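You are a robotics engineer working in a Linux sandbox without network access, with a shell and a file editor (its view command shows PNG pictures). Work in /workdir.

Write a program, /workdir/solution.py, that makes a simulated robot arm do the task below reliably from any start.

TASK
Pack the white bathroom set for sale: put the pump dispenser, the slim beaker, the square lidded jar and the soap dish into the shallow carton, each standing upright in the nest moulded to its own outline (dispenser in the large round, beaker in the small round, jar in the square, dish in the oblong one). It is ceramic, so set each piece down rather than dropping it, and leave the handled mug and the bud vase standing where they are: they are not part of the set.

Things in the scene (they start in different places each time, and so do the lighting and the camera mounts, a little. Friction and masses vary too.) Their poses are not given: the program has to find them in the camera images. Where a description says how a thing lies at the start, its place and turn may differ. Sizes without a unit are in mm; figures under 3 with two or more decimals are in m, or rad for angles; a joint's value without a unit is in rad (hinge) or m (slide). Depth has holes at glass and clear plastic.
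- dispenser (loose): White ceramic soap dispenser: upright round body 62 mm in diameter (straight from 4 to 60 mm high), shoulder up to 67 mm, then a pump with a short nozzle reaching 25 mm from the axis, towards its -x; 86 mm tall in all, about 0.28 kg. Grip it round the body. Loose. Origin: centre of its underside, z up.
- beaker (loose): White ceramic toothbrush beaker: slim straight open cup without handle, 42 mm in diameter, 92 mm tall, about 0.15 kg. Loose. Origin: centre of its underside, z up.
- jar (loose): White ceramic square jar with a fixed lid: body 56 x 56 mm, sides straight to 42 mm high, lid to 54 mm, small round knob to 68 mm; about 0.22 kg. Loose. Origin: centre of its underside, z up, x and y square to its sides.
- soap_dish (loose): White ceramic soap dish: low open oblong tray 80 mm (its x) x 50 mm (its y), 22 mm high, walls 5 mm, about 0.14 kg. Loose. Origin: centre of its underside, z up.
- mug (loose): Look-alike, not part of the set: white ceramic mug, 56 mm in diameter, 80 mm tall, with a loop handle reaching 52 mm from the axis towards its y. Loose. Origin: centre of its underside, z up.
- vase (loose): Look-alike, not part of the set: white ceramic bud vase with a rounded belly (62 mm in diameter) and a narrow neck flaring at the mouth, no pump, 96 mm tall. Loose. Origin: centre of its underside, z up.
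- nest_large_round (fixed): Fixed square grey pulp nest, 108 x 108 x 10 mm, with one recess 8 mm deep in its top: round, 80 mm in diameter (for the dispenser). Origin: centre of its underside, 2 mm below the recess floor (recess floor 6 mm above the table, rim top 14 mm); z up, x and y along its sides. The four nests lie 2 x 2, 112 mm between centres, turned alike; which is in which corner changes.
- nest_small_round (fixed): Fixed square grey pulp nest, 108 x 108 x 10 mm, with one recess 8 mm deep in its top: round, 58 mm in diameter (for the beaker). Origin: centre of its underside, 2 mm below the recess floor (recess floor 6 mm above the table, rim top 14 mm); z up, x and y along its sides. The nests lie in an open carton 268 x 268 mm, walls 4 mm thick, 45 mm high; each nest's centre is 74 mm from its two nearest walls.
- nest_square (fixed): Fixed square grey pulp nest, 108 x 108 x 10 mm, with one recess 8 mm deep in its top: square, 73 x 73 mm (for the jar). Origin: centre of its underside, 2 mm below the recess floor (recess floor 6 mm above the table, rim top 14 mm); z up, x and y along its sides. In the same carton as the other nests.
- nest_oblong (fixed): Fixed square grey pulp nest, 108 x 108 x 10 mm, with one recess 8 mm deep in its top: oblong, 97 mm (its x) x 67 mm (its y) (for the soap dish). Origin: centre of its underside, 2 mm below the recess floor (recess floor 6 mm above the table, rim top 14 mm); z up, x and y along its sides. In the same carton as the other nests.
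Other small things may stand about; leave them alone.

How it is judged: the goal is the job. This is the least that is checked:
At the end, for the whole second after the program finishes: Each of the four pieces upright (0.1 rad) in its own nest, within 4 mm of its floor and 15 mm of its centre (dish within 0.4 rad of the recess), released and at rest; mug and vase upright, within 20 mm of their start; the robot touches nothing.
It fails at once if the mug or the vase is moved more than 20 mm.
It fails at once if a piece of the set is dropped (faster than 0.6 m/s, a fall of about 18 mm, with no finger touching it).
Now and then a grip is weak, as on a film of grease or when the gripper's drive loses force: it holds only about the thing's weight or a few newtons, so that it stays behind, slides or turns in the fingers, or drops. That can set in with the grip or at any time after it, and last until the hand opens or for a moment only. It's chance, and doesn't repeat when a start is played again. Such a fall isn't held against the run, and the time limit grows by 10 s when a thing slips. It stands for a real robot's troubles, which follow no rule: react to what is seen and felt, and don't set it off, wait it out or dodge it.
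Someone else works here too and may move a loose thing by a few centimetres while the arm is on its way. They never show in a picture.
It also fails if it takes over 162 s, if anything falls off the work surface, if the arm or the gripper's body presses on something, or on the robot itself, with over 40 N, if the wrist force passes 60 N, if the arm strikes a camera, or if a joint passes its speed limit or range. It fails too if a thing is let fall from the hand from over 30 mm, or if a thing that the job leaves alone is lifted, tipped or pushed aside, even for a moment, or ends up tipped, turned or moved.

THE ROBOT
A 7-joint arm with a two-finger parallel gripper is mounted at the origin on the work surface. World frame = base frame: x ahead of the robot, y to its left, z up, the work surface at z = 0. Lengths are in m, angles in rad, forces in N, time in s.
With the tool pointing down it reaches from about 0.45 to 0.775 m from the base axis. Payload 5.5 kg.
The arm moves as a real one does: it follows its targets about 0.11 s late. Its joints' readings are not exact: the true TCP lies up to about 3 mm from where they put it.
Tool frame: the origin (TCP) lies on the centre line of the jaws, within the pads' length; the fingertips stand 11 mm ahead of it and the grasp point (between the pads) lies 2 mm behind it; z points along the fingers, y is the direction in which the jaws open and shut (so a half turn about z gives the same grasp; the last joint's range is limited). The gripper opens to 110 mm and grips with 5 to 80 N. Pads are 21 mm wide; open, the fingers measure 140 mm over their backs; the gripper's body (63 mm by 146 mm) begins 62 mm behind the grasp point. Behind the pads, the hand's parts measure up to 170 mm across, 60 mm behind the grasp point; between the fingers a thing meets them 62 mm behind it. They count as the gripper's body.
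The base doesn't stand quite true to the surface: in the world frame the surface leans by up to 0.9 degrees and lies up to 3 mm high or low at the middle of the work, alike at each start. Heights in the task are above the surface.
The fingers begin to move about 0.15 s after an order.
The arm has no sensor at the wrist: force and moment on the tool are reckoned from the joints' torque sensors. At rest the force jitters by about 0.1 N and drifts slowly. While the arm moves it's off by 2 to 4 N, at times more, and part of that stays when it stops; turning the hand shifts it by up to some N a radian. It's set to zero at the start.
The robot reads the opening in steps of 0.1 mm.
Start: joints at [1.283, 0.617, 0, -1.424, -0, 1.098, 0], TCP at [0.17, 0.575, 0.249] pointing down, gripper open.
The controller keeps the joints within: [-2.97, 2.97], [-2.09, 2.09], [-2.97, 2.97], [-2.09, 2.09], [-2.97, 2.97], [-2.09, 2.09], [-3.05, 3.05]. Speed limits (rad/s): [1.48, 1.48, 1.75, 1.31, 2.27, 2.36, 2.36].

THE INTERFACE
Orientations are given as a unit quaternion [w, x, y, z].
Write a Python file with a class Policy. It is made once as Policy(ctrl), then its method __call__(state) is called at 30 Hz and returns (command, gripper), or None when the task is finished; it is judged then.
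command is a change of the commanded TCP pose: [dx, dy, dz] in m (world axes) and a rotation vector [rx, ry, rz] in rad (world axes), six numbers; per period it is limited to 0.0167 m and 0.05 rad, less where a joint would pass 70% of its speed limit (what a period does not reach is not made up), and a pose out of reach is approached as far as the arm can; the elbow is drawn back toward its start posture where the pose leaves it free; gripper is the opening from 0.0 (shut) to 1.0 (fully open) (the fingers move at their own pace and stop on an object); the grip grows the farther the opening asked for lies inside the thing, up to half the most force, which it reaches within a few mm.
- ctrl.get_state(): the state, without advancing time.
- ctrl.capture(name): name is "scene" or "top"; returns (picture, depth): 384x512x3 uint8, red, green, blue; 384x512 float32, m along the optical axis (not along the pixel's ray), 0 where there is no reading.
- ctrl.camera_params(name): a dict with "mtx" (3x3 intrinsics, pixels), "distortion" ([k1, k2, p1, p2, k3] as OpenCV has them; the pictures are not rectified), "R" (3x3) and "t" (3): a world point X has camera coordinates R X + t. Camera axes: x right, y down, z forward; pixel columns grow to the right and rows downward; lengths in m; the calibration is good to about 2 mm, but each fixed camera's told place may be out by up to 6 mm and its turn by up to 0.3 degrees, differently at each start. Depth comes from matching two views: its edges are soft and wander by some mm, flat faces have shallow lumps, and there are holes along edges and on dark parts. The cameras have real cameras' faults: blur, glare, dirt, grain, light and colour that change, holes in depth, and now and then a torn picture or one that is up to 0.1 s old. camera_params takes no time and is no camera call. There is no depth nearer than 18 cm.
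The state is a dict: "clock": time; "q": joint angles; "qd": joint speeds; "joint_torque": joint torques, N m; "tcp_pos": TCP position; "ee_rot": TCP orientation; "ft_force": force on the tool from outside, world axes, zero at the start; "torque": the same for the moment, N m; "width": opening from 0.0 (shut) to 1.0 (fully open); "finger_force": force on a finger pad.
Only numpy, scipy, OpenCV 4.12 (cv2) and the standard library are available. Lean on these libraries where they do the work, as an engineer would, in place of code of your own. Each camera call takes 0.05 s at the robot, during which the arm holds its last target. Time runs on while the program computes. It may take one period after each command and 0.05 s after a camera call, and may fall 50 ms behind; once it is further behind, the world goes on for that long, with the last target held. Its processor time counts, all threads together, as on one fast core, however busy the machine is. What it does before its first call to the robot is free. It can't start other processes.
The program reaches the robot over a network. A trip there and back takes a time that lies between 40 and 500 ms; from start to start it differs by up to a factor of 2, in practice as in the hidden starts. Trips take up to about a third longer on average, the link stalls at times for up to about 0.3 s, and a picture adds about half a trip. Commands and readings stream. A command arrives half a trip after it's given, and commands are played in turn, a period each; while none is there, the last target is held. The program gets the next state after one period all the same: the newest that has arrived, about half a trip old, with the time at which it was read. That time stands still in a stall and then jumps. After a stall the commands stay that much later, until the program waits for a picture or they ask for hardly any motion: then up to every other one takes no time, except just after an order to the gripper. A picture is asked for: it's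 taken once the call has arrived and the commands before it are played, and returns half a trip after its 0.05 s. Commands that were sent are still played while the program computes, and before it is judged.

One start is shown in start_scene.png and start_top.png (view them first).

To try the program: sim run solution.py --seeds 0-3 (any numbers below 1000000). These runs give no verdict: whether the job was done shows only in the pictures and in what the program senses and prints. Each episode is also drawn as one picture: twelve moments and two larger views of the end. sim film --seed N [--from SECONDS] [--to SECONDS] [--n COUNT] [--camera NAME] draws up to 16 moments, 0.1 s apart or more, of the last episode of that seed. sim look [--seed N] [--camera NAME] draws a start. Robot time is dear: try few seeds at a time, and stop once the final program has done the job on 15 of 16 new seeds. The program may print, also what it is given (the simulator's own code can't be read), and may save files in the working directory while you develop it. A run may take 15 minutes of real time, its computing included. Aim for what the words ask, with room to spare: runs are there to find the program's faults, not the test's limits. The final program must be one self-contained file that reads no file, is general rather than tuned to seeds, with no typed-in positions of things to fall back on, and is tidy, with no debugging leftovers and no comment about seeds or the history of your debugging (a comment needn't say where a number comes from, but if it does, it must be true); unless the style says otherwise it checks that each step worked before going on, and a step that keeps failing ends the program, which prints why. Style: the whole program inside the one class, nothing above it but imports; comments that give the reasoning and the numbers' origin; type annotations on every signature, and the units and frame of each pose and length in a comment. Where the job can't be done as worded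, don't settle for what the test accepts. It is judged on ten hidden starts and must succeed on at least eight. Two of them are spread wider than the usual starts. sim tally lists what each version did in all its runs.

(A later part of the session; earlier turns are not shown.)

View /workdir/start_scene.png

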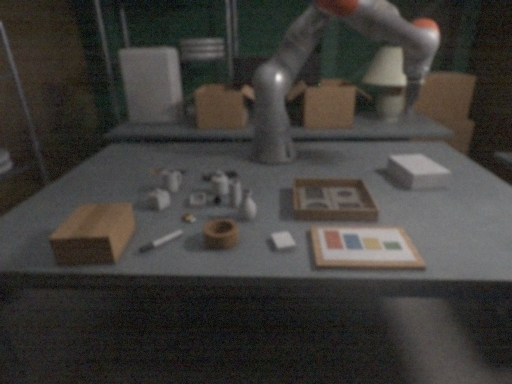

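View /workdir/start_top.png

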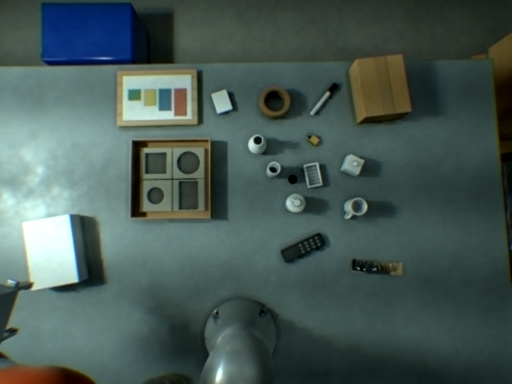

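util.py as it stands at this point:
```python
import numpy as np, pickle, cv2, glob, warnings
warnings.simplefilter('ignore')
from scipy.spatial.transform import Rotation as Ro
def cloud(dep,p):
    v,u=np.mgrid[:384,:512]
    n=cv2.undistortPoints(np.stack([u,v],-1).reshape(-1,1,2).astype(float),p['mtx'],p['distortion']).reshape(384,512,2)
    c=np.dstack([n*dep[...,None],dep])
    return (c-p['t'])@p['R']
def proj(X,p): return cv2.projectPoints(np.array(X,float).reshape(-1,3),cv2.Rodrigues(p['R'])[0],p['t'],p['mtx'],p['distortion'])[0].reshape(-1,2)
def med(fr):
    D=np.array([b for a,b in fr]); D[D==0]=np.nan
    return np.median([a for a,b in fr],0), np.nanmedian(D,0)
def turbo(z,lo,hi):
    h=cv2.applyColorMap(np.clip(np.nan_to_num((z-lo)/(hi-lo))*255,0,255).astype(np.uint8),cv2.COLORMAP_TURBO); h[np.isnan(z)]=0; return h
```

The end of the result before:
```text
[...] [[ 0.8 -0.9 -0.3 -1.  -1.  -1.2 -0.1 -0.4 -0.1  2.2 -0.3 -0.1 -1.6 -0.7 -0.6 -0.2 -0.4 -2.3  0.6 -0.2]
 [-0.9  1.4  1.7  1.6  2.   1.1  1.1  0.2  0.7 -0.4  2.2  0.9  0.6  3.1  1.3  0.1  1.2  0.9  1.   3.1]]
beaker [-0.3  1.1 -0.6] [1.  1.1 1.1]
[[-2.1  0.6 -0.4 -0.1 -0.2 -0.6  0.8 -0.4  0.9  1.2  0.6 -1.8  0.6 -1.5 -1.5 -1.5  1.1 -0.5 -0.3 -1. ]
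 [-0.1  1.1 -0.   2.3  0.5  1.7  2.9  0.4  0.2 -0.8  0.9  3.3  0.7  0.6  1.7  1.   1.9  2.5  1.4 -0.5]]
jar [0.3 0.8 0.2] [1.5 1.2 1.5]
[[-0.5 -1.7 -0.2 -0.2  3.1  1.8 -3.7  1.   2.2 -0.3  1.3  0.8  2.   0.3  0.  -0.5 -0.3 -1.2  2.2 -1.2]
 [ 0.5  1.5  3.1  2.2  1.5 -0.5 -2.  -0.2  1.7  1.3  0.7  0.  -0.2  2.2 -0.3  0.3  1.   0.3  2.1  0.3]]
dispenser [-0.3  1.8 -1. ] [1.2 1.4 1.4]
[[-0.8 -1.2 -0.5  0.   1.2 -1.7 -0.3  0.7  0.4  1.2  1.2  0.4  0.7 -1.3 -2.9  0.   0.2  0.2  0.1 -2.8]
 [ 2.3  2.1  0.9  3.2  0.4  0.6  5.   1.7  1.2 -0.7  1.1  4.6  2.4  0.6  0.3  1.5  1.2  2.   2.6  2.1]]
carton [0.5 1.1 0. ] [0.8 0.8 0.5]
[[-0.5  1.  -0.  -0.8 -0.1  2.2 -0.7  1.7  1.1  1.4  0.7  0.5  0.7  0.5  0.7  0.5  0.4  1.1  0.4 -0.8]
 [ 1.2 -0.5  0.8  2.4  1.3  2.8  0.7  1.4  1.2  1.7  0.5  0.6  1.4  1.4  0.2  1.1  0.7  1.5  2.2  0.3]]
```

```bash
cd /workdir; cat > solution.py <<'E'
import itertools
from typing import Any, Generator, NamedTuple, Optional

import cv2
import numpy as np
from scipy import ndimage, optimize
from scipy.spatial.transform import Rotation


class Policy:
    """Packs the four pieces of the bathroom set into their nests.

    The job is a generator that yields one command per period. It first shows the hand to the
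    top camera to correct that camera's told place. Then, until all four are seen seated: look,
    choose a piece and a grip, check with the scene camera that nothing has been moved, pick,
    carry, set down by touch, and step aside to look again.

    Only depth is used: white ceramic on a grey table has too little contrast in bright light.

    Units are m, rad, N and s unless a comment says mm. Frames:
      world  the robot's base frame;
      table  world x and y, with z the height above the (slightly leaning) work surface;
      tool   the TCP's frame, z along the fingers and y along the jaws' travel.
    A "pose" of a thing is [x, y, yaw] in the table frame.
    """

    Steps = Generator[np.ndarray, None, Any]  # yields commands: world [dx, dy, dz, rx, ry, rz]

    class Failure(Exception):
        """A step has kept failing; the message says which and why."""

    class Shape(NamedTuple):
        round: bool
        rings: tuple  # outline from the foot to the middle: (half x, half y, z), own frame, mm
        period: float  # yaw after which it looks the same, rad; 0 for any yaw
        misfit: float  # largest share of its depth picture that a true match leaves unexplained

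    class Found(NamedTuple):
        pose: np.ndarray  # [x, y, yaw], table frame
        base: float  # height of the underside above the table, m
        misfit: float  # share of the depth picture left unexplained
        pixels: np.ndarray  # flat indices of the top camera's pixels that it covers

    class Grip(NamedTuple):
        tcp: np.ndarray  # TCP position, table frame, m
        yaw: float  # direction of the tool's x axis, world, rad
        width: float  # of the piece between the pads, m
        opening: float  # of the jaws on the way in, m
        height: float  # of the TCP above the piece's underside, m
        shift: float  # of the TCP from the piece's axis along tool x, m
        merit: float  # free room round the hand, less penalties, m

    # Outer sizes are the task's. Inner floors, walls, the jar's lid and the vase's profile,
    # which it does not give, are matched to depth pictures. The order is that of the search:
    # the most distinctive shapes claim their pixels first.
    SHAPES = {
        "beaker": Shape(True, ((21, 21, 0), (21, 21, 92), (18, 18, 92), (18, 18, 6), (0, 0, 6)),
                        0.0, 0.33),
        "mug": Shape(True, ((28, 28, 0), (28, 28, 80), (24, 24, 80), (24, 24, 6), (0, 0, 6)),
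                     0.0, 0.45),
        "vase": Shape(True, ((22, 22, 0), (31, 31, 28), (24, 24, 50), (12, 12, 72), (19, 19, 96),
                             (0, 0, 96)), 0.0, 0.2),
        "dispenser": Shape(True, ((31, 31, 0), (31, 31, 60), (22, 22, 67), (11, 11, 67),
                                  (11, 11, 86), (0, 0, 86)), 0.0, 0.17),
        "jar": Shape(False, ((28, 28, 0), (28, 28, 42), (25, 25, 54), (7, 7, 54), (7, 7, 68),
                             (0, 0, 68)), np.pi / 2, 0.17),
        "soap_dish": Shape(False, ((40, 25, 0), (40, 25, 22), (35, 20, 22), (35, 20, 6),
                                   (15, 0, 6)), np.pi, 0.42),
        "carton": Shape(False, ((134, 134, 0), (134, 134, 45), (130, 130, 45), (130, 130, 4),
                                (110, 110, 4), (110, 110, 11), (0, 0, 11)), np.pi / 2, 0.45),
    }
    # Half sizes of each piece's recess along its own x and y, m (task).
    RECESS = {"soap_dish": (0.0485, 0.0335), "jar": (0.0365, 0.0365),
              "dispenser": (0.040, 0.040), "beaker": (0.029, 0.029)}
    NEST_PITCH = 0.112  # between nest centres, m (task)
    NEST_FLOOR, NEST_RIM = 0.006, 0.014  # above the table, m (task)
    # TCP above the underside, m. Each puts the pads on straight wall above the centre of mass,
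    # so that a loose piece hangs upright. The dish's keeps the fingertips 5 mm over the nest's
    # rim; the others keep the gripper's body above the 96 mm vase.
    GRIP_HEIGHT = {"soap_dish": 0.024, "jar": 0.040, "dispenser": 0.050, "beaker": 0.062}

    # The hand, tool frame, m (task).
    STROKE = 0.110  # full opening
    TIP = 0.011  # fingertips ahead of the TCP
    FINGER = 0.015  # thickness of a finger: (140 - 110) / 2
    BODY_BACK = 0.062  # the hand's wide parts begin this far behind the TCP
    BODY_HALF = (0.0315, 0.073)  # the body's half sizes along x and y
    BODY_FACE = 0.0245  # its broad faces from the centre plane, as measured in depth pictures
    REACH = (0.42, 0.80)  # radius from the base axis, tool down; the arm's links give 0.41..0.81

    PERIOD = 1 / 30  # s
    TIME_LIMIT = 162.0  # s (task)
    TRAVEL = 0.14  # TCP above the table between jobs, m: fingertips 33 mm over the vase
    # A light grip holds the heaviest piece (2.8 N) several times over, yet lets a piece slide
    # in the pads well before the wrist's 60 N if it meets the nest early.
    GRIP_FORCE = 15.0  # N
    MAX_TRIES = 5  # per piece

    CELL = 0.004  # side of a cell in the height maps, m: a little over one top-camera pixel
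    MAP_ORIGIN = np.array([0.1, -0.72])  # table x, y of cell (0, 0), m; the map spans the reach
    MAP_SIZE = (200, 360)  # cells

    def __init__(self, ctrl: Any) -> None:
        # Surface points of every shape, own frame, m. The fine ones are drawn into depth
        # templates, which fattens them by about 0.6 mm, so they are slimmed by as much.
        self.fine = {n: self._surface(s, 1.2, 0.6) for n, s in self.SHAPES.items()}
        self.coarse = {n: self._surface(s, 3.0, 0.0) for n, s in self.SHAPES.items()}
        self.ctrl = ctrl
        self.lens = {n: ctrl.camera_params(n) for n in ("top", "scene")}
        self.rays = {n: self._pixel_rays(p) for n, p in self.lens.items()}
        self.eye = {n: -p["R"].T @ p["t"] for n, p in self.lens.items()}  # camera, world, m
        self.plane = {n: np.zeros(3) for n in self.lens}  # table as each sees it: z = [x y 1].p

        self.state = ctrl.get_state()
        self.target = np.array(self.state["tcp_pos"])  # commanded TCP position, world, m
        self.attitude = self._measured_attitude()  # commanded TCP orientation, world
        self.opening = self.STROKE  # commanded opening, m
        self.holding: Optional[float] = None  # opening at which a piece is held, m

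        self.carton: Optional[Policy.Found] = None
        self.nests: dict[str, np.ndarray] = {}  # pose of each piece's recess
        self.floor = np.zeros(384 * 512)  # per top pixel: height of the empty carton, else 0, m
        self.things: dict[str, Policy.Found] = {}
        self.expected: dict[str, np.ndarray] = {}  # pose at which to look for a thing first
        self.clutter = np.zeros((0, 3))  # points on unnamed things, table frame, m
        self.scene_before = np.zeros((384, 512))  # scene depth at the last look, m
        self.script = self._job()

    def __call__(self, state: dict) -> Optional[tuple[np.ndarray, float]]:
        self.state = state
        try:
            return next(self.script), self.opening / self.STROKE
        except StopIteration:
            return None
        except self.Failure as why:
            print(f"stopped at {state['clock']:.1f} s: {why}")
            return None

    # ---------------------------------------------------------------- the job

    def _job(self) -> Steps:
        # The arm starts out of the cameras' way, so the first pictures are taken at once and
        # read after the calibration.
        depth = self._photograph()
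        yield from self._calibrate()
        tries = dict.fromkeys(self.RECESS, 0)
        blind_looks = 0
        while True:
            self._survey(depth)
            todo = [n for n in self.RECESS if not self._seated(n)]
            if not todo:
                print(f"all four pieces seen seated at {self.state['clock']:.1f} s")
                return
            if self.state["clock"] > self.TIME_LIMIT - 8:
                raise self.Failure(f"no time left for {', '.join(todo)}")
            grips = {n: self._choose_grip(n) for n in todo
                     if n in self.things and tries[n] < self.MAX_TRIES}
            grips = {n: g for n, g in grips.items() if g is not None}
            if grips:
                name = self._choose_piece(grips)
                tries[name] += 1
                trouble = yield from self._transfer(name, grips[name])
                if trouble:
                    print(f"{name}: {trouble}; looking again")
            else:
                blind_looks += 1
                if blind_looks > 2:
                    raise self.Failure("; ".join(
                        f"{n} is not seen standing anywhere" if n not in self.things
                        else f"{n} is not seated after {tries[n]} tries"
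                        if tries[n] >= self.MAX_TRIES
                        else f"{n} is out of reach or hemmed in" for n in todo))
            yield from self._step_aside()
            depth = self._photograph()

    def _transfer(self, name: str, grip: Grip) -> Steps:
        """Moves one piece to its nest. Returns what went wrong, or None."""
        down = self._pointing_down(grip.yaw)
        xy = grip.tcp[:2]
        self.opening = grip.opening
        yield from self._move(self._world(xy, self.TRAVEL), down)
        # Contact is too stiff and the link too slow to stop a fast descent by force, so it is
        # cleared by sight: at travel height, and again just over a low piece.
        just_over = self.things[name].base + self._top(name) + self.TIP + 0.015
        for level in [self.TRAVEL, just_over][:1 if just_over > self.TRAVEL - 0.01 else 2]:
            yield from self._move(self._world(xy, level), down, 0.2)
            if self._scene_changed():
                return "something was moved"
        yield from self._move(self._world(xy, grip.tcp[2]), down, 0.12)
        if not (yield from self._close(grip.width)):
            yield from self._release(grip.opening)
            return "the jaws did not close on it as expected"

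        place, place_yaw = self._choose_placing(name, grip)
        route, bottom = self._choose_route(name, grip, place)
        level = bottom + grip.height  # TCP above the table while carrying, m
        turned = self._pointing_down(place_yaw)
        held = yield from self._move(self._world(xy, level), down, 0.15, settle=False)
        if held:
            held = yield from self._follow(self._world(route, level), turned, 0.3)
        if held:
            held = yield from self._move(self._world(place, level), turned)
        if held:
            held = yield from self._set_down(name, place, grip.height)
        # In the nest the jaws part only 6 mm a side, to stay clear of the walls and neighbours.
        yield from self._release(grip.width + 0.012)
        if not held:
            return "it slipped from the fingers"
        self.expected[name] = self.nests[name]
        return None

    def _close(self, width: float) -> Steps:
        """Grips a piece `width` (m) across with GRIP_FORCE. Returns whether it is there."""
        while self.opening > width + 0.002:
            self.opening = max(self.opening - 0.06 * self.PERIOD, width + 0.002)
            yield np.zeros(6)
        for _ in range(4):
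            self.opening = min(self.opening, width) - 0.0015
            yield from self._wait(0.6)
            if self.state["finger_force"] > 0.6 * self.GRIP_FORCE:
                break
        gap = self.state["width"] * self.STROKE
        if self.state["finger_force"] < 1.0 or abs(gap - width) > 0.005:
            return False
        self.holding = gap
        return True

    def _lost(self) -> bool:
        """Whether the held piece has left the fingers."""
        return self.holding is not None and self.state["finger_force"] < 0.5

    def _release(self, opening: float) -> Steps:
        """Opens the jaws to `opening` (m) and waits until they are seen there."""
        self.holding = None
        self.opening = opening
        for _ in range(90):
            yield np.zeros(6)
            if self.state["width"] * self.STROKE > opening - 0.002:
                return
        raise self.Failure("the jaws do not open")

    def _set_down(self, name: str, xy: np.ndarray, height: float) -> Steps:
        """Lowers the piece, held `height` (m) below the TCP, at table `xy` (m) until the nest
        bears it. Returns whether it stayed in the fingers that long."""
        seated = self._world(xy, self.NEST_FLOOR + height)  # TCP with the piece on the floor
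        if not (yield from self._move(seated + [0, 0, 0.011], self.attitude, 0.1)):
            return False
        # The force reading carries an offset of several N that changes with every move, but it
        # is steady to 0.5 N in a slow straight descent, so only its rise is used.
        unloaded = []
        for _ in range(4):
            yield np.zeros(6)
            unloaded.append(self.state["ft_force"][2])
        # A piece in a weak grip lands unfelt, so the search ends a little below the floor. For
        # the dish it is shorter and slower, as the fingertips are then near the rigid rim.
        speed, beyond = (0.004, 0.003) if name == "soap_dish" else (0.006, 0.004)  # m/s, m
        while (self.target[2] > seated[2] - beyond
               and self.state["ft_force"][2] < np.median(unloaded) + 3.0):
            yield self._command(self.target - [0, 0, speed * self.PERIOD], self.attitude)
        yield from self._wait(0.2)
        return True

    def _step_aside(self) -> Steps:
        """Rises, then swings to the left until the arm hides nothing from the top camera."""
        yield from self._move(self._world(self.target[:2], self.TRAVEL), self.attitude, 0.25,
                              settle=False)
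        seen = [f.pose for f in self.things.values()] + list(self.nests.values())
        bearing = max(np.arctan2(p[1], p[0]) for p in seen) + 0.25
        spot = np.array([0.6 * np.cos(bearing), 0.6 * np.sin(bearing), 0.24])  # world, m
        yield from self._move(spot, self._pointing_down(bearing + np.pi))

    # ---------------------------------------------------------------- calibration

    def _calibrate(self) -> Steps:
        """Corrects the top camera's place, whose told errors (6 mm and 0.3 degrees at 1.2 m)
        can exceed a nest's 8 mm of play, by showing it the hand.

        Pointing down the hand is hidden by the arm, so it is tipped forward over the middle of
        the work, twice, with the jaws' travel along two different table directions."""
        self.opening = 0.066
        rows, offsets = [], []
        # TCP (world, m; the fingers clear the vase by 60 mm) and the fingers' heading (rad).
        for spot, heading in (([0.62, 0.05, 0.17], -1.2), ([0.70, 0.10, 0.17], 0.14)):
            attitude = (Rotation.from_euler("ZY", [heading, -1.05]) * self._pointing_down(np.pi))
            yield from self._move(np.array(spot), attitude)
            for _ in range(3):
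                seen = self._see_hand(self._depth("top", 3))
                if seen is not None:
                    break
            else:
                raise self.Failure("the top camera does not show the hand where it should be")
            rows += seen[0]
            offsets += seen[1]
        self.eye["top"] -= np.linalg.lstsq(np.array(rows), np.array(offsets), rcond=None)[0]

    def _see_hand(self, depth: np.ndarray) -> Optional[tuple[list, list]]:
        """Two world directions, and how far (m) the hand appears displaced along each."""
        axes = self._measured_attitude().as_matrix()
        eye = (self.eye["top"] - self.state["tcp_pos"]) @ axes  # tool frame, m
        rays = self.rays["top"].reshape(-1, 3) @ axes
        points = eye + rays * depth.reshape(-1, 1)  # tool frame, m
        up = np.sign(eye[0])
        # The body's broad face gives the displacement along tool x.
        face = (np.abs(points - [up * self.BODY_FACE, 0, -0.1]) < [0.02, 0.05, 0.02]).all(axis=1)
        # The fingers' outlines, traced to the hand's centre plane, give that along tool y: soft
        # edges widen each finger evenly and so leave its middle where it is.
        cut = eye - rays * (eye[0] / rays[:, :1])
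        solid = (np.abs(points[:, 0]) < 0.05) & (np.abs(cut[:, 2] + 0.018) < 0.018)
        middle = (self.opening + self.FINGER) / 2
        fingers = [cut[solid & (np.abs(cut[:, 1] - s * middle) < 0.028), 1] for s in (-1, 1)]
        if face.sum() < 100 or min(len(f) for f in fingers) < 25:
            return None
        left, right = (f.mean() for f in fingers)
        if abs(right - left - 2 * middle) > 0.006:
            return None
        across = np.array([-eye[1] / eye[0], 1.0, 0.0])  # tool y, square to the line of sight
        return ([axes[:, 0], axes @ across],
                [np.median(points[face, 0]) - up * self.BODY_FACE, (left + right) / 2])

    # ---------------------------------------------------------------- seeing

    @staticmethod
    def _pixel_rays(lens: dict) -> np.ndarray:
        """Per pixel, the world vector that leads 1 m along the optical axis."""
        pixels = np.dstack(np.meshgrid(np.arange(512.0), np.arange(384.0))).reshape(-1, 1, 2)
        ideal = cv2.undistortPoints(pixels, lens["mtx"], lens["distortion"]).reshape(384, 512, 2)
        return np.dstack([ideal, np.ones((384, 512))]) @ lens["R"]

    def _depth(self, camera: str, count: int) -> np.ndarray:
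        """Median depth (m) of `count` pictures, against grain and torn frames; NaN in holes."""
        stack = np.array([self.ctrl.capture(camera)[1] for _ in range(count)])
        valid = (stack > 0).sum(axis=0, keepdims=True)
        stack = np.sort(np.where(stack > 0, stack, np.nan), axis=0)  # NaN sorts last
        middle = np.concatenate([(valid - 1) // 2, valid // 2]).clip(0)
        return np.take_along_axis(stack, middle, axis=0).mean(axis=0)

    def _photograph(self) -> np.ndarray:
        """Returns the top camera's depth (m). The scene camera's is taken first and kept, so
        that any move which the top pictures miss still shows as a change."""
        self.scene_before = self._depth("scene", 3)
        return self._depth("top", 4)

    def _cloud(self, camera: str, depth: np.ndarray) -> np.ndarray:
        """The point that each pixel shows, table frame, m."""
        points = self.eye[camera] + self.rays[camera] * depth[..., None]
        points[..., 2] -= points[..., :2] @ self.plane[camera][:2] + self.plane[camera][2]
        return points

    def _fit_table(self, camera: str, depth: np.ndarray) -> None:
        points = (self.eye[camera] + self.rays[camera] * depth[..., None])[::2, ::2].reshape(-1, 3)
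        points = points[self._in_work_area(points) & (np.abs(points[:, 2]) < 0.03)]
        design = np.c_[points[:, :2], np.ones(len(points))]
        keep = np.ones(len(points), bool)
        for band in (0.010, 0.006, 0.004, 0.004, 0.004):  # narrows to twice the depth's grain, m
            self.plane[camera] = np.linalg.lstsq(design[keep], points[keep, 2], rcond=None)[0]
            keep = np.abs(design @ self.plane[camera] - points[:, 2]) < band

    def _in_work_area(self, points: np.ndarray) -> np.ndarray:
        """Which points (table frame, m) lie ahead of the robot, within 0.1 m of its reach."""
        radius = np.hypot(points[..., 0], points[..., 1])
        return ((points[..., 0] > 0.2) & (radius > self.REACH[0] - 0.1)
                & (radius < self.REACH[1] + 0.1))

    def _survey(self, depth: np.ndarray) -> None:
        """Finds every thing in the top camera's `depth` (m); what is left over is clutter."""
        if self.carton is None:
            self._fit_table("top", depth)
            self._fit_table("scene", self.scene_before)
        cloud = self._cloud("top", depth).reshape(-1, 3)
        cloud[~self._in_work_area(cloud) | (cloud[:, 2] > 0.13)] = np.nan  # above: the arm
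        if self.carton is None:
            self._find_nests(cloud)
        # Things that are where they were go first, so that a search cannot take their pixels.
        self.things = {}
        names = [n for n in self.SHAPES if n != "carton"]
        for search in (False, True):
            for name in names:
                if name in self.things or not (search or name in self.expected):
                    continue
                found = self._find(name, cloud, None if search else self.expected[name])
                if found is not None:
                    self.things[name] = found
                    self.expected[name] = found.pose
                    cloud[found.pixels] = np.nan
        raised = cloud[:, 2] - self.floor > 0.007
        raised = ndimage.binary_opening(raised.reshape(384, 512), np.ones((2, 2))).ravel()
        self.clutter = cloud[raised] * [1, 1, 1.15]  # soft depth makes small things look low

    def _find(self, name: str, cloud: np.ndarray, near: Optional[np.ndarray]) -> Optional[Found]:
        """The best match of a shape in `cloud` (table frame, m): at pose `near`, or anywhere."""
        starts = self._candidates(name, cloud) if near is None else [near]
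        fits = [self._fit(name, cloud, pose) for pose in starts]
        fits = [f for f in fits if f is not None and f.misfit < self.SHAPES[name].misfit]
        return fits[int(np.argmin([f.misfit for f in fits]))] if fits else None

    def _candidates(self, name: str, cloud: np.ndarray) -> list[np.ndarray]:
        """Rough poses at which a map of the heights looks most like the shape."""
        standing = cloud[cloud[:, 2] - self.floor > 0.005]
        half = int(self._radius(name) / self.CELL) + 4
        heights = self._rasterise(standing, self.MAP_ORIGIN, self.CELL, self.MAP_SIZE)
        heights = np.pad(ndimage.gaussian_filter(heights, 0.5), half)
        # Yaws so close that the outline moves by under three cells from one to the next.
        yaws = np.arange(0, self.SHAPES[name].period + 1e-6, 3 * self.CELL / self._radius(name))
        costs = []
        for yaw in yaws:
            template = self._rasterise(self._posed(self.coarse[name], [0, 0, yaw]),
                                       -half * self.CELL, self.CELL, (2 * half + 1,) * 2)
            mask = ndimage.binary_dilation(template > 0, iterations=2).astype(np.float32)
            template = ndimage.gaussian_filter(template, 1.0)
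            costs.append(cv2.matchTemplate(heights, template, cv2.TM_SQDIFF, mask=mask)
                         / (template ** 2 * mask).sum())
        best, which = np.min(costs, axis=0), np.argmin(costs, axis=0)
        dips = np.argwhere((best == ndimage.minimum_filter(best, 9)) & (best < 0.8))
        dips = dips[np.argsort(best[tuple(dips.T)])[:1 if name == "carton" else 3]]
        return [np.r_[self.MAP_ORIGIN + d * self.CELL, yaws[which[tuple(d)]]] for d in dips]

    def _fit(self, name: str, cloud: np.ndarray, start: np.ndarray) -> Optional[Found]:
        """Refines pose `start` by drawing the shape as the top camera would see it, soft edges
        included, and sliding that picture over the measured heights."""
        fine, blur = 0.0016, 2.0  # template cell, m; depth's blur in cells (about one pixel)
        level = 0.7 * self._top(name)  # height of the plane in which the two are compared, m
        lever = self._radius(name) / fine  # makes a turn comparable with a shift in cells
        half = int(lever + 0.045 / fine)  # with room for the perspective lean of a tall shape
        near = np.flatnonzero((np.abs(cloud[:, :2] - start[:2]) < half * fine + 0.03).all(axis=1))
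        traced = self._trace(cloud[near], level)[:, :2]
        pose = np.array(start, float)
        for _ in range(3):
            # On the table the underside is at 0; in the carton it is on a floor or on a rim.
            inside = self._over_carton(pose[:2])
            low, high = (0.001, self.NEST_RIM + 0.004) if inside else (-0.003, 0.003)
            model = self._posed(self.fine[name], pose) + [0, 0, self.NEST_FLOOR * inside + 1e-6]
            drawn = self._rasterise(self._trace(model, level), pose[:2] - half * fine, fine,
                                    (2 * half + 1,) * 2)
            cover = ndimage.gaussian_filter((drawn > 0).astype(np.float32), blur)
            heights = ndimage.gaussian_filter(drawn, blur) - cover * self.NEST_FLOOR * inside
            cells = (traced - pose[:2]) / fine
            covered = ndimage.map_coordinates(cover, cells.T + half, order=1)
            use = covered > 0.004
            pixels, cells = near[use], cells[use]
            # A pixel spans about four cells; half of the shape has to be in sight.
            if covered.sum() < 0.5 * cover.sum() / 4:
                return None

            def residual(change: np.ndarray) -> np.ndarray:
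                """Height errors, mm, for a shift and a turn (cells) and an underside (mm)."""
                turn = change[2] / lever if self.SHAPES[name].period else 0.0
                at = ((cells - change[:2]) @ self._turn(turn)).T + half
                share = ndimage.map_coordinates(cover, at, order=1)
                predicted = (ndimage.map_coordinates(heights, at, order=1)
                             + share * change[3] / 1000 + (1 - share) * self.floor[pixels])
                return (predicted - cloud[pixels, 2]) * 1000

            fit = optimize.least_squares(
                residual, [0, 0, 0, 500 * (low + high)], loss="soft_l1", f_scale=4.0, ftol=1e-3,
                bounds=([-8, -8, -8, 1000 * low], [8, 8, 8, 1000 * high]), method="dogbox")
            pose += np.r_[fit.x[:2] * fine, fit.x[2] / lever]
            if np.abs(fit.x[:3]).max() < 1.5:
                break
        size = np.abs(fit.fun + 1000 * (cloud[pixels, 2] - self.floor[pixels])).mean()
        return self.Found(pose, fit.x[3] / 1000 * inside, np.abs(fit.fun).mean() / size, pixels)

    def _trace(self, points: np.ndarray, level: float) -> np.ndarray:
        """Moves the x and y of `points` (table frame, m) along the top camera's lines of sight
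        to height `level` (m). Their z is kept."""
        eye = self.eye["top"] - [0, 0, self._world(self.eye["top"][:2], 0.0)[2]]
        scale = (eye[2] - level) / (eye[2] - points[:, 2:])
        return np.c_[eye[:2] + (points[:, :2] - eye[:2]) * scale, points[:, 2]]

    def _find_nests(self, cloud: np.ndarray) -> None:
        """Finds the carton by its walls, then which recess is in which corner."""
        carton = self._find("carton", cloud, None)
        if carton is None:
            raise self.Failure("the carton is not to be seen")
        points = cloud[carton.pixels]
        corners = [self._turn(carton.pose[2]) @ c * self.NEST_PITCH / 2 + carton.pose[:2]
                   for c in ((1, 1), (1, -1), (-1, -1), (-1, 1))]
        layouts = []
        for yaw in (carton.pose[2], carton.pose[2] + np.pi / 2):  # the oblong may lie either way
            cost = np.zeros((4, 4))
            for (i, name), (j, centre) in itertools.product(enumerate(self.RECESS),
                                                            enumerate(corners)):
                local = (points[:, :2] - centre) @ self._turn(yaw)
                on_nest = (np.abs(local) < 0.052).all(axis=1)
                rim = np.clip(0.5 - self._inset(name, local[on_nest]) / 0.008, 0, 1)  # soft edge
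                cost[i, j] = np.var(points[on_nest, 2] - rim * (self.NEST_RIM - self.NEST_FLOOR))
            rows, columns = optimize.linear_sum_assignment(cost)
            layouts.append((cost[rows, columns].sum(), yaw, list(columns)))
        _, yaw, columns = min(layouts)
        self.nests = {n: np.r_[corners[j], yaw] for n, j in zip(self.RECESS, columns)}
        self.carton = carton
        # A piece that stands close outside a wall must not become part of the carton's picture.
        local = (points[:, :2] - carton.pose[:2]) @ self._turn(carton.pose[2])
        own = (np.abs(local) < 0.142).all(axis=1)
        self.floor[carton.pixels[own]] = points[own, 2]

    def _over_carton(self, xy: np.ndarray) -> bool:
        """Whether table `xy` (m) is within the carton's walls."""
        if self.carton is None:
            return False
        local = (xy - self.carton.pose[:2]) @ self._turn(self.carton.pose[2])
        return bool((np.abs(local) < 0.130).all())

    def _inset(self, name: str, local: np.ndarray) -> np.ndarray:
        """How far (m) points (x, y in the nest's frame, m) lie inside a piece's recess."""
        if self.SHAPES[name].round:
            return self.RECESS[name][0] - np.linalg.norm(local, axis=1)
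        return (self.RECESS[name] - np.abs(local)).min(axis=1)

    def _play(self, name: str) -> float:
        """Least gap (m) between a found piece and the wall of its recess; negative outside."""
        outline = self._posed(self.coarse[name], self.things[name].pose)[:, :2]
        nest = self.nests[name]
        return float(self._inset(name, (outline - nest[:2]) @ self._turn(nest[2])).min())

    def _seated(self, name: str) -> bool:
        """A piece whose outline clears the recess by the fit's 1.5 mm can only be on its floor."""
        return name in self.things and self._play(name) > 0.0015

    def _scene_changed(self) -> bool:
        """Whether the scene camera, which sees under the hand, shows a thing moved since the
        last look. Two pictures must agree, so that a torn one raises no alarm."""
        before = self._cloud("scene", self.scene_before)
        # Edges jitter by a pixel, so each depth is compared with the range among its neighbours.
        square = np.ones((3, 3), np.uint8)
        nearest = cv2.erode(np.nan_to_num(self.scene_before, nan=0.0), square)
        farthest = cv2.dilate(np.nan_to_num(self.scene_before, nan=9.0), square)
        was_thing = self._in_work_area(before) & (before[..., 2] > 0.008) & ~self._arm_mask(before)
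        for _ in range(2):
            depth = self._depth("scene", 1)
            now = self._cloud("scene", depth)
            is_thing = (self._in_work_area(now) & (now[..., 2] > 0.008) & ~self._arm_mask(now)
                        & ~self._hand_mask())
            changed = (was_thing & (depth > farthest + 0.015)) | (is_thing & (depth < nearest - 0.015))
            if ndimage.binary_opening(changed, np.ones((2, 2))).sum() < 8:
                return False
        return True

    def _arm_mask(self, cloud: np.ndarray) -> np.ndarray:
        """Pixels of `cloud` (table frame, m) on or beside what is taller than any piece."""
        tall = (cloud[..., 2] > 0.115) & (cloud[..., 0] > 0.1)
        return cv2.dilate(tall.astype(np.uint8), np.ones((9, 9), np.uint8)) > 0

    def _hand_mask(self) -> np.ndarray:
        """The scene camera's pixels that the hand may cover, its calibration error included."""
        jaws = self.opening / 2 + self.FINGER
        boxes = (((-0.02, 0.02), (-jaws, jaws), (-self.BODY_BACK, self.TIP)),
                 ((-0.035, 0.035), (-0.085, 0.085), (-0.15, -self.BODY_BACK)))  # tool frame, m
        lens, mask = self.lens["scene"], np.zeros((384, 512), np.uint8)
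        for box in boxes:
            corners = self.attitude.apply(list(itertools.product(*box))) + self.target
            pixels = cv2.projectPoints(corners, cv2.Rodrigues(lens["R"])[0], lens["t"],
                                       lens["mtx"], lens["distortion"])[0]
            cv2.fillConvexPoly(mask, cv2.convexHull(np.rint(pixels).astype(np.int32)), 1)
        return cv2.dilate(mask, np.ones((11, 11), np.uint8)) > 0

    # ---------------------------------------------------------------- planning

    def _obstacles(self, but: str) -> np.ndarray:
        """Height map (m above the table) of everything except the piece `but`."""
        parts = [self.clutter, self._posed(self.coarse["carton"], self.carton.pose)]
        parts += [self._posed(self.coarse[n], f.pose) + [0, 0, f.base]
                  for n, f in self.things.items() if n != but]
        return self._rasterise(np.vstack(parts), self.MAP_ORIGIN, self.CELL, self.MAP_SIZE)

    def _tops_near(self, but: str, xy: np.ndarray) -> np.ndarray:
        """Top points (table frame, m) of the obstacles that a hand at `xy` (m) could touch."""
        heights = self._obstacles(but)
        tops = np.c_[np.argwhere(heights > 0) * self.CELL + self.MAP_ORIGIN, heights[heights > 0]]
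        return tops[np.linalg.norm(tops[:, :2] - xy, axis=1) < 0.14]

    def _room(self, tops: np.ndarray, tcp: np.ndarray, yaw: float, opening: float) -> float:
        """Least distance (m) from `tops` to the hand coming straight down to `tcp` (both table
        frame, m) with the jaws `opening` (m) apart. More than 15 mm counts as 15."""
        local = np.abs((tops[:, :2] - tcp[:2]) @ self._turn(yaw))
        # The finger carriages reach 30 mm beyond the pads: (170 - 110) / 2.
        body = (self.BODY_HALF[0], max(self.BODY_HALF[1], opening / 2 + 0.03))
        room = 0.015
        for half, underside in (((0.012, opening / 2 + self.FINGER), tcp[2] - self.TIP),
                                ((0.018, opening / 2 + self.FINGER), tcp[2] + 0.02),
                                (body, tcp[2] + self.BODY_BACK)):
            gaps = np.c_[local - half, underside - tops[:, 2]].clip(0)
            room = np.linalg.norm(gaps, axis=1).min(initial=room)
        return float(room)

    def _choose_grip(self, name: str) -> Optional[Grip]:
        """The grip with the most room round the hand, or None if none has 3 mm."""
        found, shape = self.things[name], self.SHAPES[name]
        if not self.REACH[0] < np.linalg.norm(found.pose[:2]) < self.REACH[1]:
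            return None
        tops = self._tops_near(name, found.pose[:2])
        straight = np.arctan2(found.pose[1], found.pose[0]) + np.pi  # yaw with the last joint at 0
        half_x, half_y = np.array(shape.rings[0][:2]) / 1000
        if shape.round:
            ways = [(straight + a, 2 * half_x, 0.0) for a in np.arange(12) * np.pi / 12]
        else:
            # An oblong piece can also be taken off-centre, which moves the hand off a neighbour.
            slack = half_x - half_y
            ways = [(found.pose[2], 2 * half_y, s) for s in {0.0, slack, -slack}]
            ways.append((found.pose[2] + np.pi / 2, 2 * half_x, 0.0))
        height = self.GRIP_HEIGHT[name]
        best = None
        for (way, width, shift), margin in itertools.product(ways, (0.012, 0.009, 0.006)):
            twist = self._wrap(way - straight, np.pi)
            yaw = straight + twist
            tcp = np.r_[found.pose[:2] + self._turn(yaw) @ [shift, 0], found.base + height]
            room = self._room(tops, tcp, yaw, width + 2 * margin)
            # Room beside the piece matters as much as room outside the fingers; after that a
            # centred grip on the narrow way with little twist of the wrist is preferred.
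            merit = (min(room, margin) + 0.3 * room - 0.2 * abs(shift) - 0.05 * (width - 2 * half_y)
                     - 0.0005 * abs(twist))
            if room > 0.003 and (best is None or merit > best.merit):
                best = self.Grip(tcp, yaw, width, width + 2 * margin, height, shift, merit)
        return best

    def _choose_piece(self, grips: dict[str, Grip]) -> str:
        """A piece with room round it goes first, since that frees its neighbours; among those,
        the nearest to the carton, since that clears the others' way."""
        ranks = [(min(g.merit, 0.012) - 0.003 * np.linalg.norm(g.tcp[:2] - self.carton.pose[:2]), n)
                 for n, g in grips.items()]
        return max(ranks)[1]

    def _choose_placing(self, name: str, grip: Grip) -> tuple[np.ndarray, float]:
        """TCP x, y (table frame, m) and yaw (world, rad) that put the piece in its recess."""
        nest, period = self.nests[name], self.SHAPES[name].period or np.pi / 12
        tops = self._tops_near(name, nest[:2])
        tops = tops[tops[:, 2] > self.NEST_RIM]
        straight = np.arctan2(nest[1], nest[0]) + np.pi
        # The yaw the hand would arrive with if its last joint stood still.
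        carried = grip.yaw + straight - np.arctan2(grip.tcp[1], grip.tcp[0]) - np.pi
        aligned = grip.yaw + nest[2] - self.things[name].pose[2]
        options = []
        for yaw in aligned + np.arange(0, 2 * np.pi - 1e-6, period):
            twist = self._wrap(yaw - carried, 2 * np.pi)
            if abs(self._wrap(carried - straight, 2 * np.pi) + twist) < 2.7:  # joint 7: 3.05 rad
                tcp = np.r_[nest[:2] + self._turn(yaw) @ [grip.shift, 0],
                            self.NEST_FLOOR + grip.height]
                room = self._room(tops, tcp, yaw, grip.width + 0.012)
                options.append((room - 0.001 * abs(twist), tcp[0], tcp[1], yaw))
        _, x, y, yaw = max(options)
        return np.array([x, y]), yaw

    def _choose_route(self, name: str, grip: Grip, goal: np.ndarray) -> tuple[np.ndarray, float]:
        """Table x, y (m) of a way to `goal` (m), and the height (m) of the piece's underside.

        Ceramic is carried low and round tall things rather than over them, so that it falls
        little and on nothing if the grip fails."""
        heights = self._obstacles(name)
        side, under = 0.015, 0.022  # margins beside and below, m; below allows for some sliding
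        swept = []
        for radius, rise in ((self._radius(name), 0.0),
                             (grip.width / 2 + self.FINGER, grip.height - self.TIP),
                             (0.08, grip.height + self.BODY_BACK)):  # piece, fingers, body, m
            size = 2 * int((radius + side + abs(grip.shift)) / self.CELL + 0.5) + 1
            disc = cv2.getStructuringElement(cv2.MORPH_ELLIPSE, (size, size))
            swept.append(cv2.dilate(heights, disc) - rise)
        needed = np.max(swept, axis=0)
        # Curves in bearing and radius about the base, which keeps them within reach.
        a, b = self._polar(grip.tcp[:2]), self._polar(goal)
        s = np.linspace(0, 1, 60)[:, None]
        options = []
        for share, bulge in itertools.product((0.0, 0.25, 0.5, 0.75), np.linspace(-0.4, 0.4, 17)):
            control = a + share * (b - a) + [0, bulge]
            bearing, radius = ((1 - s) ** 2 * a + 2 * s * (1 - s) * control + s ** 2 * b).T
            if radius.min() < min(a[1], b[1], 0.45) - 1e-6 or radius.max() > max(a[1], b[1], 0.76) + 1e-6:
                continue
            route = radius[:, None] * np.c_[np.cos(bearing), np.sin(bearing)]
            cells = tuple(np.rint((route - self.MAP_ORIGIN) / self.CELL).astype(int)
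                          .clip(0, np.array(self.MAP_SIZE) - 1).T)
            steps = np.linalg.norm(np.gradient(route, axis=0), axis=1)
            bottom = max(needed[cells].max(), self.things[name].base) + under
            over_tall = steps[swept[0][cells] > 0.05].sum()  # m travelled over tall things
            options.append((steps.sum() + 3 * bottom + 3 * over_tall, len(options), route, bottom))
        return min(options)[2:]

    # ---------------------------------------------------------------- moving

    def _command(self, position: np.ndarray, attitude: Rotation) -> np.ndarray:
        """The command that takes the target to `position` (world, m) and `attitude` (world)."""
        command = np.r_[position - self.target, (attitude * self.attitude.inv()).as_rotvec()]
        self.target, self.attitude = np.array(position), attitude
        return command

    def _wait(self, seconds: float) -> Steps:
        """Holds still for `seconds` of the robot's clock, which stands still in a stall."""
        until = self.state["clock"] + seconds
        while self.state["clock"] < until:
            yield np.zeros(6)

    def _follow(self, path: np.ndarray, attitude: Rotation, speed: float) -> Steps:
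        """Streams the way along `path` (world, m) at `speed` (m/s), turning to `attitude`
        (world). Returns False, having stopped, if a held piece is lost."""
        # The turn is taken relative to the arm's bearing, so the last joint goes the short way.
        first = Rotation.from_euler("z", -self._polar(path[0])[0]) * self.attitude
        last = Rotation.from_euler("z", -self._polar(path[-1])[0]) * attitude
        turn = (last * first.inv()).as_rotvec()
        along = np.r_[0, np.cumsum(np.linalg.norm(np.diff(path, axis=0), axis=1) + 1e-9)]
        swing = np.abs(np.diff(self._polar(path)[:, 0])).sum()
        # Rates, rad/s, just under the controller's: 1.5 for the tool, 70% of 1.48 for joint 1.
        seconds = max(along[-1] / speed, (np.linalg.norm(turn) + swing) / 1.3, swing / 0.8)
        # Constant speed with ramps of 0.3 s.
        rate = np.convolve(np.ones(int(seconds / self.PERIOD) + 1), np.ones(9))
        for share in np.cumsum(rate) / rate.sum():
            if self._lost():
                return False
            position = np.array([np.interp(share * along[-1], along, c) for c in path.T])
            yield self._command(position, Rotation.from_euler("z", self._polar(position)[0])
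                                * Rotation.from_rotvec(share * turn) * first)
        return True

    def _move(self, goal: np.ndarray, attitude: Rotation, speed: float = 0.42,
              settle: bool = True) -> Steps:
        """Goes to `goal` (world, m) and `attitude` (world) at `speed` (m/s), on an arc about
        the base, and waits until the arm is there. Returns False if a held piece is lost."""
        for _ in range(3):
            if (np.linalg.norm(goal - self.target) > 1e-4
                    or (attitude * self.attitude.inv()).magnitude() > 1e-3):
                bearing, radius = np.linspace(self._polar(self.target), self._polar(goal), 40).T
                path = np.c_[radius * np.cos(bearing), radius * np.sin(bearing),
                             np.linspace(self.target[2], goal[2], 40)]
                if not (yield from self._follow(path, attitude, speed)):
                    return False
            if not settle:
                return True
            # An arm that stands still for longer than any stall and is not there has had part
            # of a command cut off by the controller; the rest is sent anew.
            moving_at = self.state["clock"]
            while self.state["clock"] < moving_at + 0.8:
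                if self._lost():
                    return False
                if (np.linalg.norm(self.state["tcp_pos"] - goal) < 0.001
                        and (self._measured_attitude() * attitude.inv()).magnitude() < 0.005):
                    return True
                if np.abs(self.state["qd"]).max() > 0.03:
                    moving_at = self.state["clock"]
                yield np.zeros(6)
            self.target, self.attitude = np.array(self.state["tcp_pos"]), self._measured_attitude()
        raise self.Failure(f"the arm does not reach {np.round(goal, 3)}")

    # ---------------------------------------------------------------- geometry

    def _measured_attitude(self) -> Rotation:
        return Rotation.from_quat(np.roll(self.state["ee_rot"], -1))

    def _world(self, xy: np.ndarray, height: float) -> np.ndarray:
        """World position(s), m, of the point(s) `height` (m) above table `xy` (m)."""
        z = xy @ self.plane["top"][:2] + self.plane["top"][2] + height
        return np.concatenate([xy, z[..., None]], axis=-1)

    def _top(self, name: str) -> float:
        """A shape's height, m."""
        return float(self.coarse[name][:, 2].max())

    def _radius(self, name: str) -> float:
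        """A shape's greatest distance from its axis, m."""
        return float(np.linalg.norm(self.coarse[name][:, :2], axis=1).max())

    @staticmethod
    def _pointing_down(yaw: float) -> Rotation:
        """Tool orientation (world) with the fingers down and tool x at `yaw` (rad)."""
        return Rotation.from_euler("ZX", [yaw, np.pi])

    @staticmethod
    def _polar(points: np.ndarray) -> np.ndarray:
        """Bearing (rad) and radius (m) about the base of world point(s) (m)."""
        x, y = points[..., 0], points[..., 1]
        return np.stack([np.arctan2(y, x), np.hypot(x, y)], axis=-1)

    @staticmethod
    def _wrap(angle: float, period: float) -> float:
        """`angle` (rad) brought within half a `period` (rad) of zero."""
        return (angle + period / 2) % period - period / 2

    @staticmethod
    def _turn(yaw: float) -> np.ndarray:
        """The matrix that turns x, y by `yaw` (rad)."""
        return np.array([[np.cos(yaw), -np.sin(yaw)], [np.sin(yaw), np.cos(yaw)]])

    def _posed(self, points: np.ndarray, pose: Any) -> np.ndarray:
        """`points` (own frame, m) of a thing at `pose`, in the table frame."""
        return np.c_[points[:, :2] @ self._turn(pose[2]).T + pose[:2], points[:, 2]]

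    @staticmethod
    def _rasterise(points: np.ndarray, origin: Any, cell: float, size: tuple) -> np.ndarray:
        """Greatest z (m) of `points` (m) in each `cell` (m) of a grid starting at `origin` (m)."""
        index = np.rint((points[:, :2] - origin) / cell).astype(int)
        keep = ((index >= 0) & (index < size)).all(axis=1)
        heights = np.zeros(size, np.float32)
        np.maximum.at(heights, tuple(index[keep].T), points[keep, 2].astype(np.float32))
        return heights

    @staticmethod
    def _surface(shape: Shape, spacing: float, slimming: float) -> np.ndarray:
        """Points (own frame, m) `spacing` mm apart on a shape's surface, its upright walls each
        moved `slimming` mm into the material."""
        rings, loops = np.array(shape.rings, float), []
        for a, b in zip(rings[:-1], rings[1:]):
            inward = slimming * np.sign(b[2] - a[2])
            for half_x, half_y, z in np.linspace(a, b, int(np.abs(b - a).max() / spacing) + 2):
                half = np.maximum([half_x - inward, half_y - inward], 0)
                if b[2] == a[2]:  # a level face must not stick out past the slimmed walls
                    half = np.minimum(half, np.maximum(a[:2], b[:2]) - slimming)
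                count = int(2 * half.max() / spacing) + 2
                if shape.round:
                    angles = np.linspace(0, 2 * np.pi, 4 * count)
                    loop = np.c_[np.cos(angles), np.sin(angles)]
                else:
                    run, one = np.linspace(-1, 1, count), np.ones(count)
                    loop = np.r_[np.c_[run, one], np.c_[run, -one], np.c_[one, run], np.c_[-one, run]]
                loops.append(np.c_[loop * half, np.full(len(loop), z)])
        return np.vstack(loops) / 1000
E
cat > off.py <<'E'
from util import *
import time, solution, sys
np.set_printoptions(precision=3,suppress=True,linewidth=200)
class Fake:
    def __init__(s,par,st): s.par=par; s.st=st; s.fr={}; s.i=0
    def camera_params(s,n): return s.par[n]
    def get_state(s): return s.st
    def capture(s,n): s.i+=1; return s.fr[n][s.i%len(s.fr[n])]
def starts():
    for f in sorted(glob.glob('data/g_*')):
        d=pickle.load(open(f,'rb')); c=Fake({n:d[n+'_p'] for n in('top','scene')},d['st']); c.fr=d; yield f,c,None
    for f in sorted(glob.glob('data/c_*')):
        d=pickle.load(open(f,'rb')); c=Fake(d['par'],d['shots'][0][1]); c.fr=d['shots'][0][2]; yield f,c,d['shots']
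if __name__=='__main__':
  for f,c,shots in starts():
    P=solution.Policy(c); t=time.time(); D=P._photograph(); P._survey(D); t1=time.time(); P._survey(D); t2=time.time()
    print(f[5:12],'%.2f %.2f'%(t1-t,t2-t1),'cart %.2f'%P.carton.misfit,' '.join('%s %.2f'%(n[:4],v.misfit) for n,v in P.things.items()), 'nests',[ (n[:4],tuple(np.sign(p[:2]-P.carton.pose[:2]).astype(int).tolist())) for n,p in P.nests.items()],round(P._wrap(P.nests['jar'][2],np.pi),2),P._scene_changed())
    out=''
    for n in P.RECESS:
        g=P._choose_grip(n)
        if g is None: out+=' %s NONE'%n; continue
        pl,y=P._choose_placing(n,g); r,b=P._choose_route(n,g,pl); out+=' | %s m%.1f w%.0f o%.0f s%.0f b%.0f r%.2f'%(n[:4],g.merit*1e3,g.width*1e3,g.opening*1e3,g.shift*1e3,b*1e3,np.hypot(*g.tcp[:2]))
    print('    ',out,'%.2f'%(time.time()-t2))
    if shots:
        A=[];b=[]
        for tag,st,sh in shots[1:]:
            c.fr=sh; P.state=st; P.opening=.066; r=P._see_hand(P._depth('top',3)); A+=r[0]; b+=r[1]
        x=np.linalg.lstsq(np.array(A),np.array(b),rcond=None)[0]; print('     calib',x*1e3,np.array(b)*1e3,(np.array(A)@x-b)*1e3,'table z',(P._world(np.array([.6,.12]),0)[2]-x[2])*1e3)
E
OMP_NUM_THREADS=1 python3 off.py
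```

```text
g_15664 1.06 0.10 cart 0.31 beak 0.12 mug 0.30 vase 0.11 disp 0.09 jar 0.10 soap 0.30 nests [('soap', (1, -1)), ('jar', (1, 1)), ('disp', (-1, 1)), ('beak', (-1, -1))] -0.23 False
      | soap m15.7 w50 o74 s0 b67 r0.56 | jar m16.3 w56 o80 s0 b102 r0.64 | disp m16.5 w62 o86 s0 b67 r0.61 | beak m16.1 w42 o66 s0 b67 r0.66 0.19
g_17992 1.18 0.15 cart 0.29 beak 0.17 mug 0.21 vase 0.10 disp 0.10 jar 0.11 soap 0.28 nests [('soap', (1, -1)), ('jar', (1, 1)), ('disp', (-1, 1)), ('beak', (-1, -1))] 0.05 False
      | soap m16.0 w50 o74 s0 b80 r0.70 | jar m16.2 w56 o80 s0 b67 r0.49 | disp m16.5 w62 o86 s0 b67 r0.59 | beak m16.5 w42 o66 s0 b67 r0.64 0.19
g_17992 1.04 0.10 cart 0.29 beak 0.19 mug 0.21 vase 0.09 disp 0.12 jar 0.09 soap 0.33 nests [('soap', (-1, -1)), ('jar', (1, 1)), ('disp', (1, -1)), ('beak', (-1, 1))] -0.24 False
      | soap m16.1 w50 o74 s0 b102 r0.49 | jar m16.1 w56 o80 s0 b68 r0.72 | disp m16.5 w62 o86 s0 b67 r0.45 | beak m16.5 w42 o66 s0 b67 r0.65 0.15
g_17992 1.12 0.11 cart 0.27 beak 0.18 mug 0.22 vase 0.08 disp 0.10 jar 0.10 soap 0.30 nests [('soap', (-1, -1)), ('jar', (1, -1)), ('disp', (-1, 1)), ('beak', (1, 1))] -0.3 False
      | soap m14.6 w80 o104 s0 b102 r0.60 | jar m16.1 w56 o80 s0 b67 r0.66 | disp m16.5 w62 o86 s0 b90 r0.61 | beak m16.5 w42 o66 s0 b67 r0.54 0.18
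g_17992 1.13 0.09 cart 0.28 beak 0.13 mug 0.27 vase 0.14 disp 0.09 jar 0.11 soap 0.33 nests [('soap', (1, 1)), ('jar', (1, -1)), ('disp', (-1, -1)), ('beak', (-1, 1))] 0.27 False
      | soap m16.1 w50 o74 s0 b114 r0.55 | jar m16.2 w56 o80 s0 b67 r0.68 | disp m16.5 w62 o86 s0 b67 r0.49 | beak m16.5 w42 o66 s0 b67 r0.60 0.15
g_35374 1.10 0.10 cart 0.28 beak 0.27 mug 0.21 vase 0.08 disp 0.10 jar 0.11 soap 0.29 nests [('soap', (-1, -1)), ('jar', (-1, 1)), ('disp', (1, -1)), ('beak', (1, 1))] -0.15 False
      | soap m16.3 w50 o74 s0 b114 r0.49 | jar m16.1 w56 o80 s0 b114 r0.57 | disp m16.5 w62 o86 s0 b67 r0.62 | beak m16.5 w42 o66 s0 b67 r0.46 0.18
g_38328 1.14 0.10 cart 0.28 beak 0.18 mug 0.20 vase 0.12 disp 0.09 jar 0.11 soap 0.27 nests [('soap', (1, 1)), ('jar', (-1, -1)), ('disp', (-1, 1)), ('beak', (1, -1))] -0.28 False
      | soap m16.2 w50 o74 s0 b114 r0.62 | jar m16.2 w56 o80 s0 b67 r0.51 | disp m16.5 w62 o86 s0 b67 r0.49 | beak m16.5 w42 o66 s0 b67 r0.67 0.15
g_39601 1.14 0.10 cart 0.31 beak 0.16 mug 0.21 vase 0.11 disp 0.11 jar 0.10 soap 0.26 nests [('soap', (1, -1)), ('jar', (-1, -1)), ('disp', (-1, 1)), ('beak', (1, 1))] 0.21 False
      | soap m15.8 w50 o74 s0 b67 r0.66 | jar m15.1 w56 o80 s0 b67 r0.47 | disp m16.1 w62 o86 s0 b67 r0.46 | beak m16.4 w42 o66 s0 b67 r0.61 0.18
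g_39895 1.18 0.10 cart 0.26 beak 0.16 mug 0.19 vase 0.07 disp 0.12 jar 0.09 soap 0.35 nests [('soap', (-1, 1)), ('jar', (1, -1)), ('disp', (1, 1)), ('beak', (-1, -1))] -0.09 False
      | soap m16.1 w50 o74 s0 b84 r0.58 | jar m16.4 w56 o80 s0 b67 r0.62 | disp m16.5 w62 o86 s0 b67 r0.43 | beak m16.5 w42 o66 s0 b67 r0.50 0.15
g_45314 1.71 0.15 cart 0.27 beak 0.21 mug 0.22 vase 0.15 disp 0.10 jar 0.09 soap 0.28 nests [('soap', (1, -1)), ('jar', (-1, 1)), ('disp', (-1, -1)), ('beak', (1, 1))] -0.27 False
      | soap m16.4 w50 o74 s0 b67 r0.64 | jar m16.3 w56 o80 s0 b67 r0.51 | disp m16.5 w62 o86 s0 b75 r0.53 | beak m16.4 w42 o66 s0 b67 r0.47 0.23
g_49246 1.38 0.16 cart 0.29 beak 0.21 mug 0.33 vase 0.08 disp 0.10 jar 0.10 soap 0.31 nests [('soap', (-1, 1)), ('jar', (1, -1)), ('disp', (1, 1)), ('beak', (-1, -1))] -0.18 False
      | soap m16.0 w50 o74 s0 b118 r0.63 | jar m16.4 w56 o80 s0 b67 r0.59 | disp m16.5 w62 o86 s0 b90 r0.60 | beak m16.2 w42 o66 s0 b67 r0.50 0.24
g_50095 1.25 0.14 cart 0.29 beak 0.12 mug 0.23 vase 0.08 disp 0.12 jar 0.12 soap 0.30 nests [('soap', (1, -1)), ('jar', (1, 1)), ('disp', (-1, 1)), ('beak', (-1, -1))] -0.24 False
      | soap m16.5 w50 o74 s0 b118 r0.70 | jar m16.0 w56 o80 s0 b81 r0.52 | disp m16.4 w62 o86 s0 b118 r0.47 | beak m16.5 w42 o66 s0 b67 r0.70 0.22
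g_52741 1.58 0.14 cart 0.26 beak 0.18 mug 0.22 vase 0.09 disp 0.09 jar 0.09 soap 0.34 nests [('soap', (-1, -1)), ('jar', (-1, 1)), ('disp', (1, 1)), ('beak', (1, -1))] 0.17 False
      | soap m16.3 w50 o74 s0 b67 r0.59 | jar m16.1 w56 o80 s0 b77 r0.70 | disp m16.5 w62 o86 s0 b102 r0.57 | beak m16.5 w42 o66 s0 b67 r0.50 0.22
g_64122 1.37 0.15 cart 0.28 beak 0.15 mug 0.19 vase 0.08 disp 0.08 jar 0.10 soap 0.29 nests [('soap', (1, -1)), ('jar', (-1, 1)), ('disp', (-1, -1)), ('beak', (1, 1))] -0.24 False
      | soap m16.0 w50 o74 s0 b114 r0.68 | jar m16.3 w56 o80 s0 b67 r0.43 | disp m16.4 w62 o86 s0 b67 r0.64 | beak m16.5 w42 o66 s0 b67 r0.53 0.24
g_66587 1.53 0.15 cart 0.29 beak 0.11 mug 0.25 vase 0.15 disp 0.08 jar 0.10 soap 0.32 nests [('soap', (1, -1)), ('jar', (1, 1)), ('disp', (-1, 1)), ('beak', (-1, -1))] 0.18 False
      | soap m16.4 w50 o74 s0 b67 r0.44 | jar m15.8 w56 o80 s0 b67 r0.58 | disp m16.5 w62 o86 s0 b67 r0.59 | beak m16.5 w42 o66 s0 b82 r0.70 0.23
g_67809 1.46 0.16 cart 0.31 beak 0.16 mug 0.18 vase 0.08 disp 0.11 jar 0.12 soap 0.32 nests [('soap', (1, 1)), ('jar', (1, -1)), ('disp', (-1, 1)), ('beak', (-1, -1))] -0.07 False
      | soap m16.5 w50 o74 s0 b67 r0.44 | jar m16.4 w56 o80 s0 b67 r0.59 | disp m16.5 w62 o86 s0 b118 r0.56 | beak m16.5 w42 o66 s0 b67 r0.62 0.24
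c_53756 1.70 0.14 cart 0.27 beak 0.17 mug 0.20 vase 0.08 disp 0.08 jar 0.12 soap 0.34 nests [('soap', (1, 1)), ('jar', (-1, 1)), ('disp', (1, -1)), ('beak', (-1, -1))] -0.26 False
      | soap m16.3 w50 o74 s0 b67 r0.69 | jar m16.1 w56 o80 s0 b67 r0.47 | disp m16.5 w62 o86 s0 b67 r0.65 | beak m16.5 w42 o66 s0 b67 r0.54 0.23
     calib [-1.865  2.666 -6.946] [-7.567  2.869  6.968  1.739] [-0.023  0.007 -0.025 -0.011] table z -0.8030800263312248
c_54945 1.66 0.13 cart 0.27 beak 0.18 mug 0.23 vase 0.09 disp 0.11 jar 0.09 soap 0.26 nests [('soap', (1, -1)), ('jar', (1, 1)), ('disp', (-1, -1)), ('beak', (-1, 1))] -0.17 False
      | soap m16.5 w50 o74 s0 b67 r0.72 | jar m16.3 w56 o80 s0 b67 r0.55 | disp m16.5 w62 o86 s0 b102 r0.58 | beak m16.5 w42 o66 s0 b67 r0.63 0.23
     calib [-3.546  1.257 -0.237] [-1.443  3.342  1.529  1.469] [ 0.045 -0.014  0.05   0.021] table z -0.06622077442658679
c_64260 1.28 0.14 cart 0.30 beak 0.15 mug 0.24 vase 0.09 disp 0.08 jar 0.09 soap 0.32 nests [('soap', (-1, 1)), ('jar', (-1, -1)), ('disp', (1, 1)), ('beak', (1, -1))] -0.13 False
      | soap m14.3 w80 o104 s0 b102 r0.56 | jar m16.4 w56 o80 s0 b102 r0.57 | disp m16.5 w62 o86 s0 b67 r0.47 | beak m16.5 w42 o66 s0 b79 r0.66 0.17
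     calib [-0.839  0.478 -0.239] [-1.637  1.121 -0.646  0.015] [ 1.063 -0.336  1.176  0.493] table z 1.2404395556476853
c_77239 1.33 0.14 cart 0.29 beak 0.13 mug 0.21 vase 0.08 disp 0.09 jar 0.10 soap 0.28 nests [('soap', (-1, -1)), ('jar', (-1, 1)), ('disp', (1, -1)), ('beak', (1, 1))] -0.06 False
      | soap m16.1 w50 o74 s0 b102 r0.62 | jar m16.5 w56 o80 s0 b72 r0.65 | disp m16.4 w62 o86 s0 b67 r0.50 | beak m16.5 w42 o66 s0 b67 r0.67 0.24
     calib [-1.231  1.86  -1.46 ] [-2.707  1.327  1.324  1.579] [ 0.361 -0.115  0.401  0.168] table z -0.7316169107180158
```

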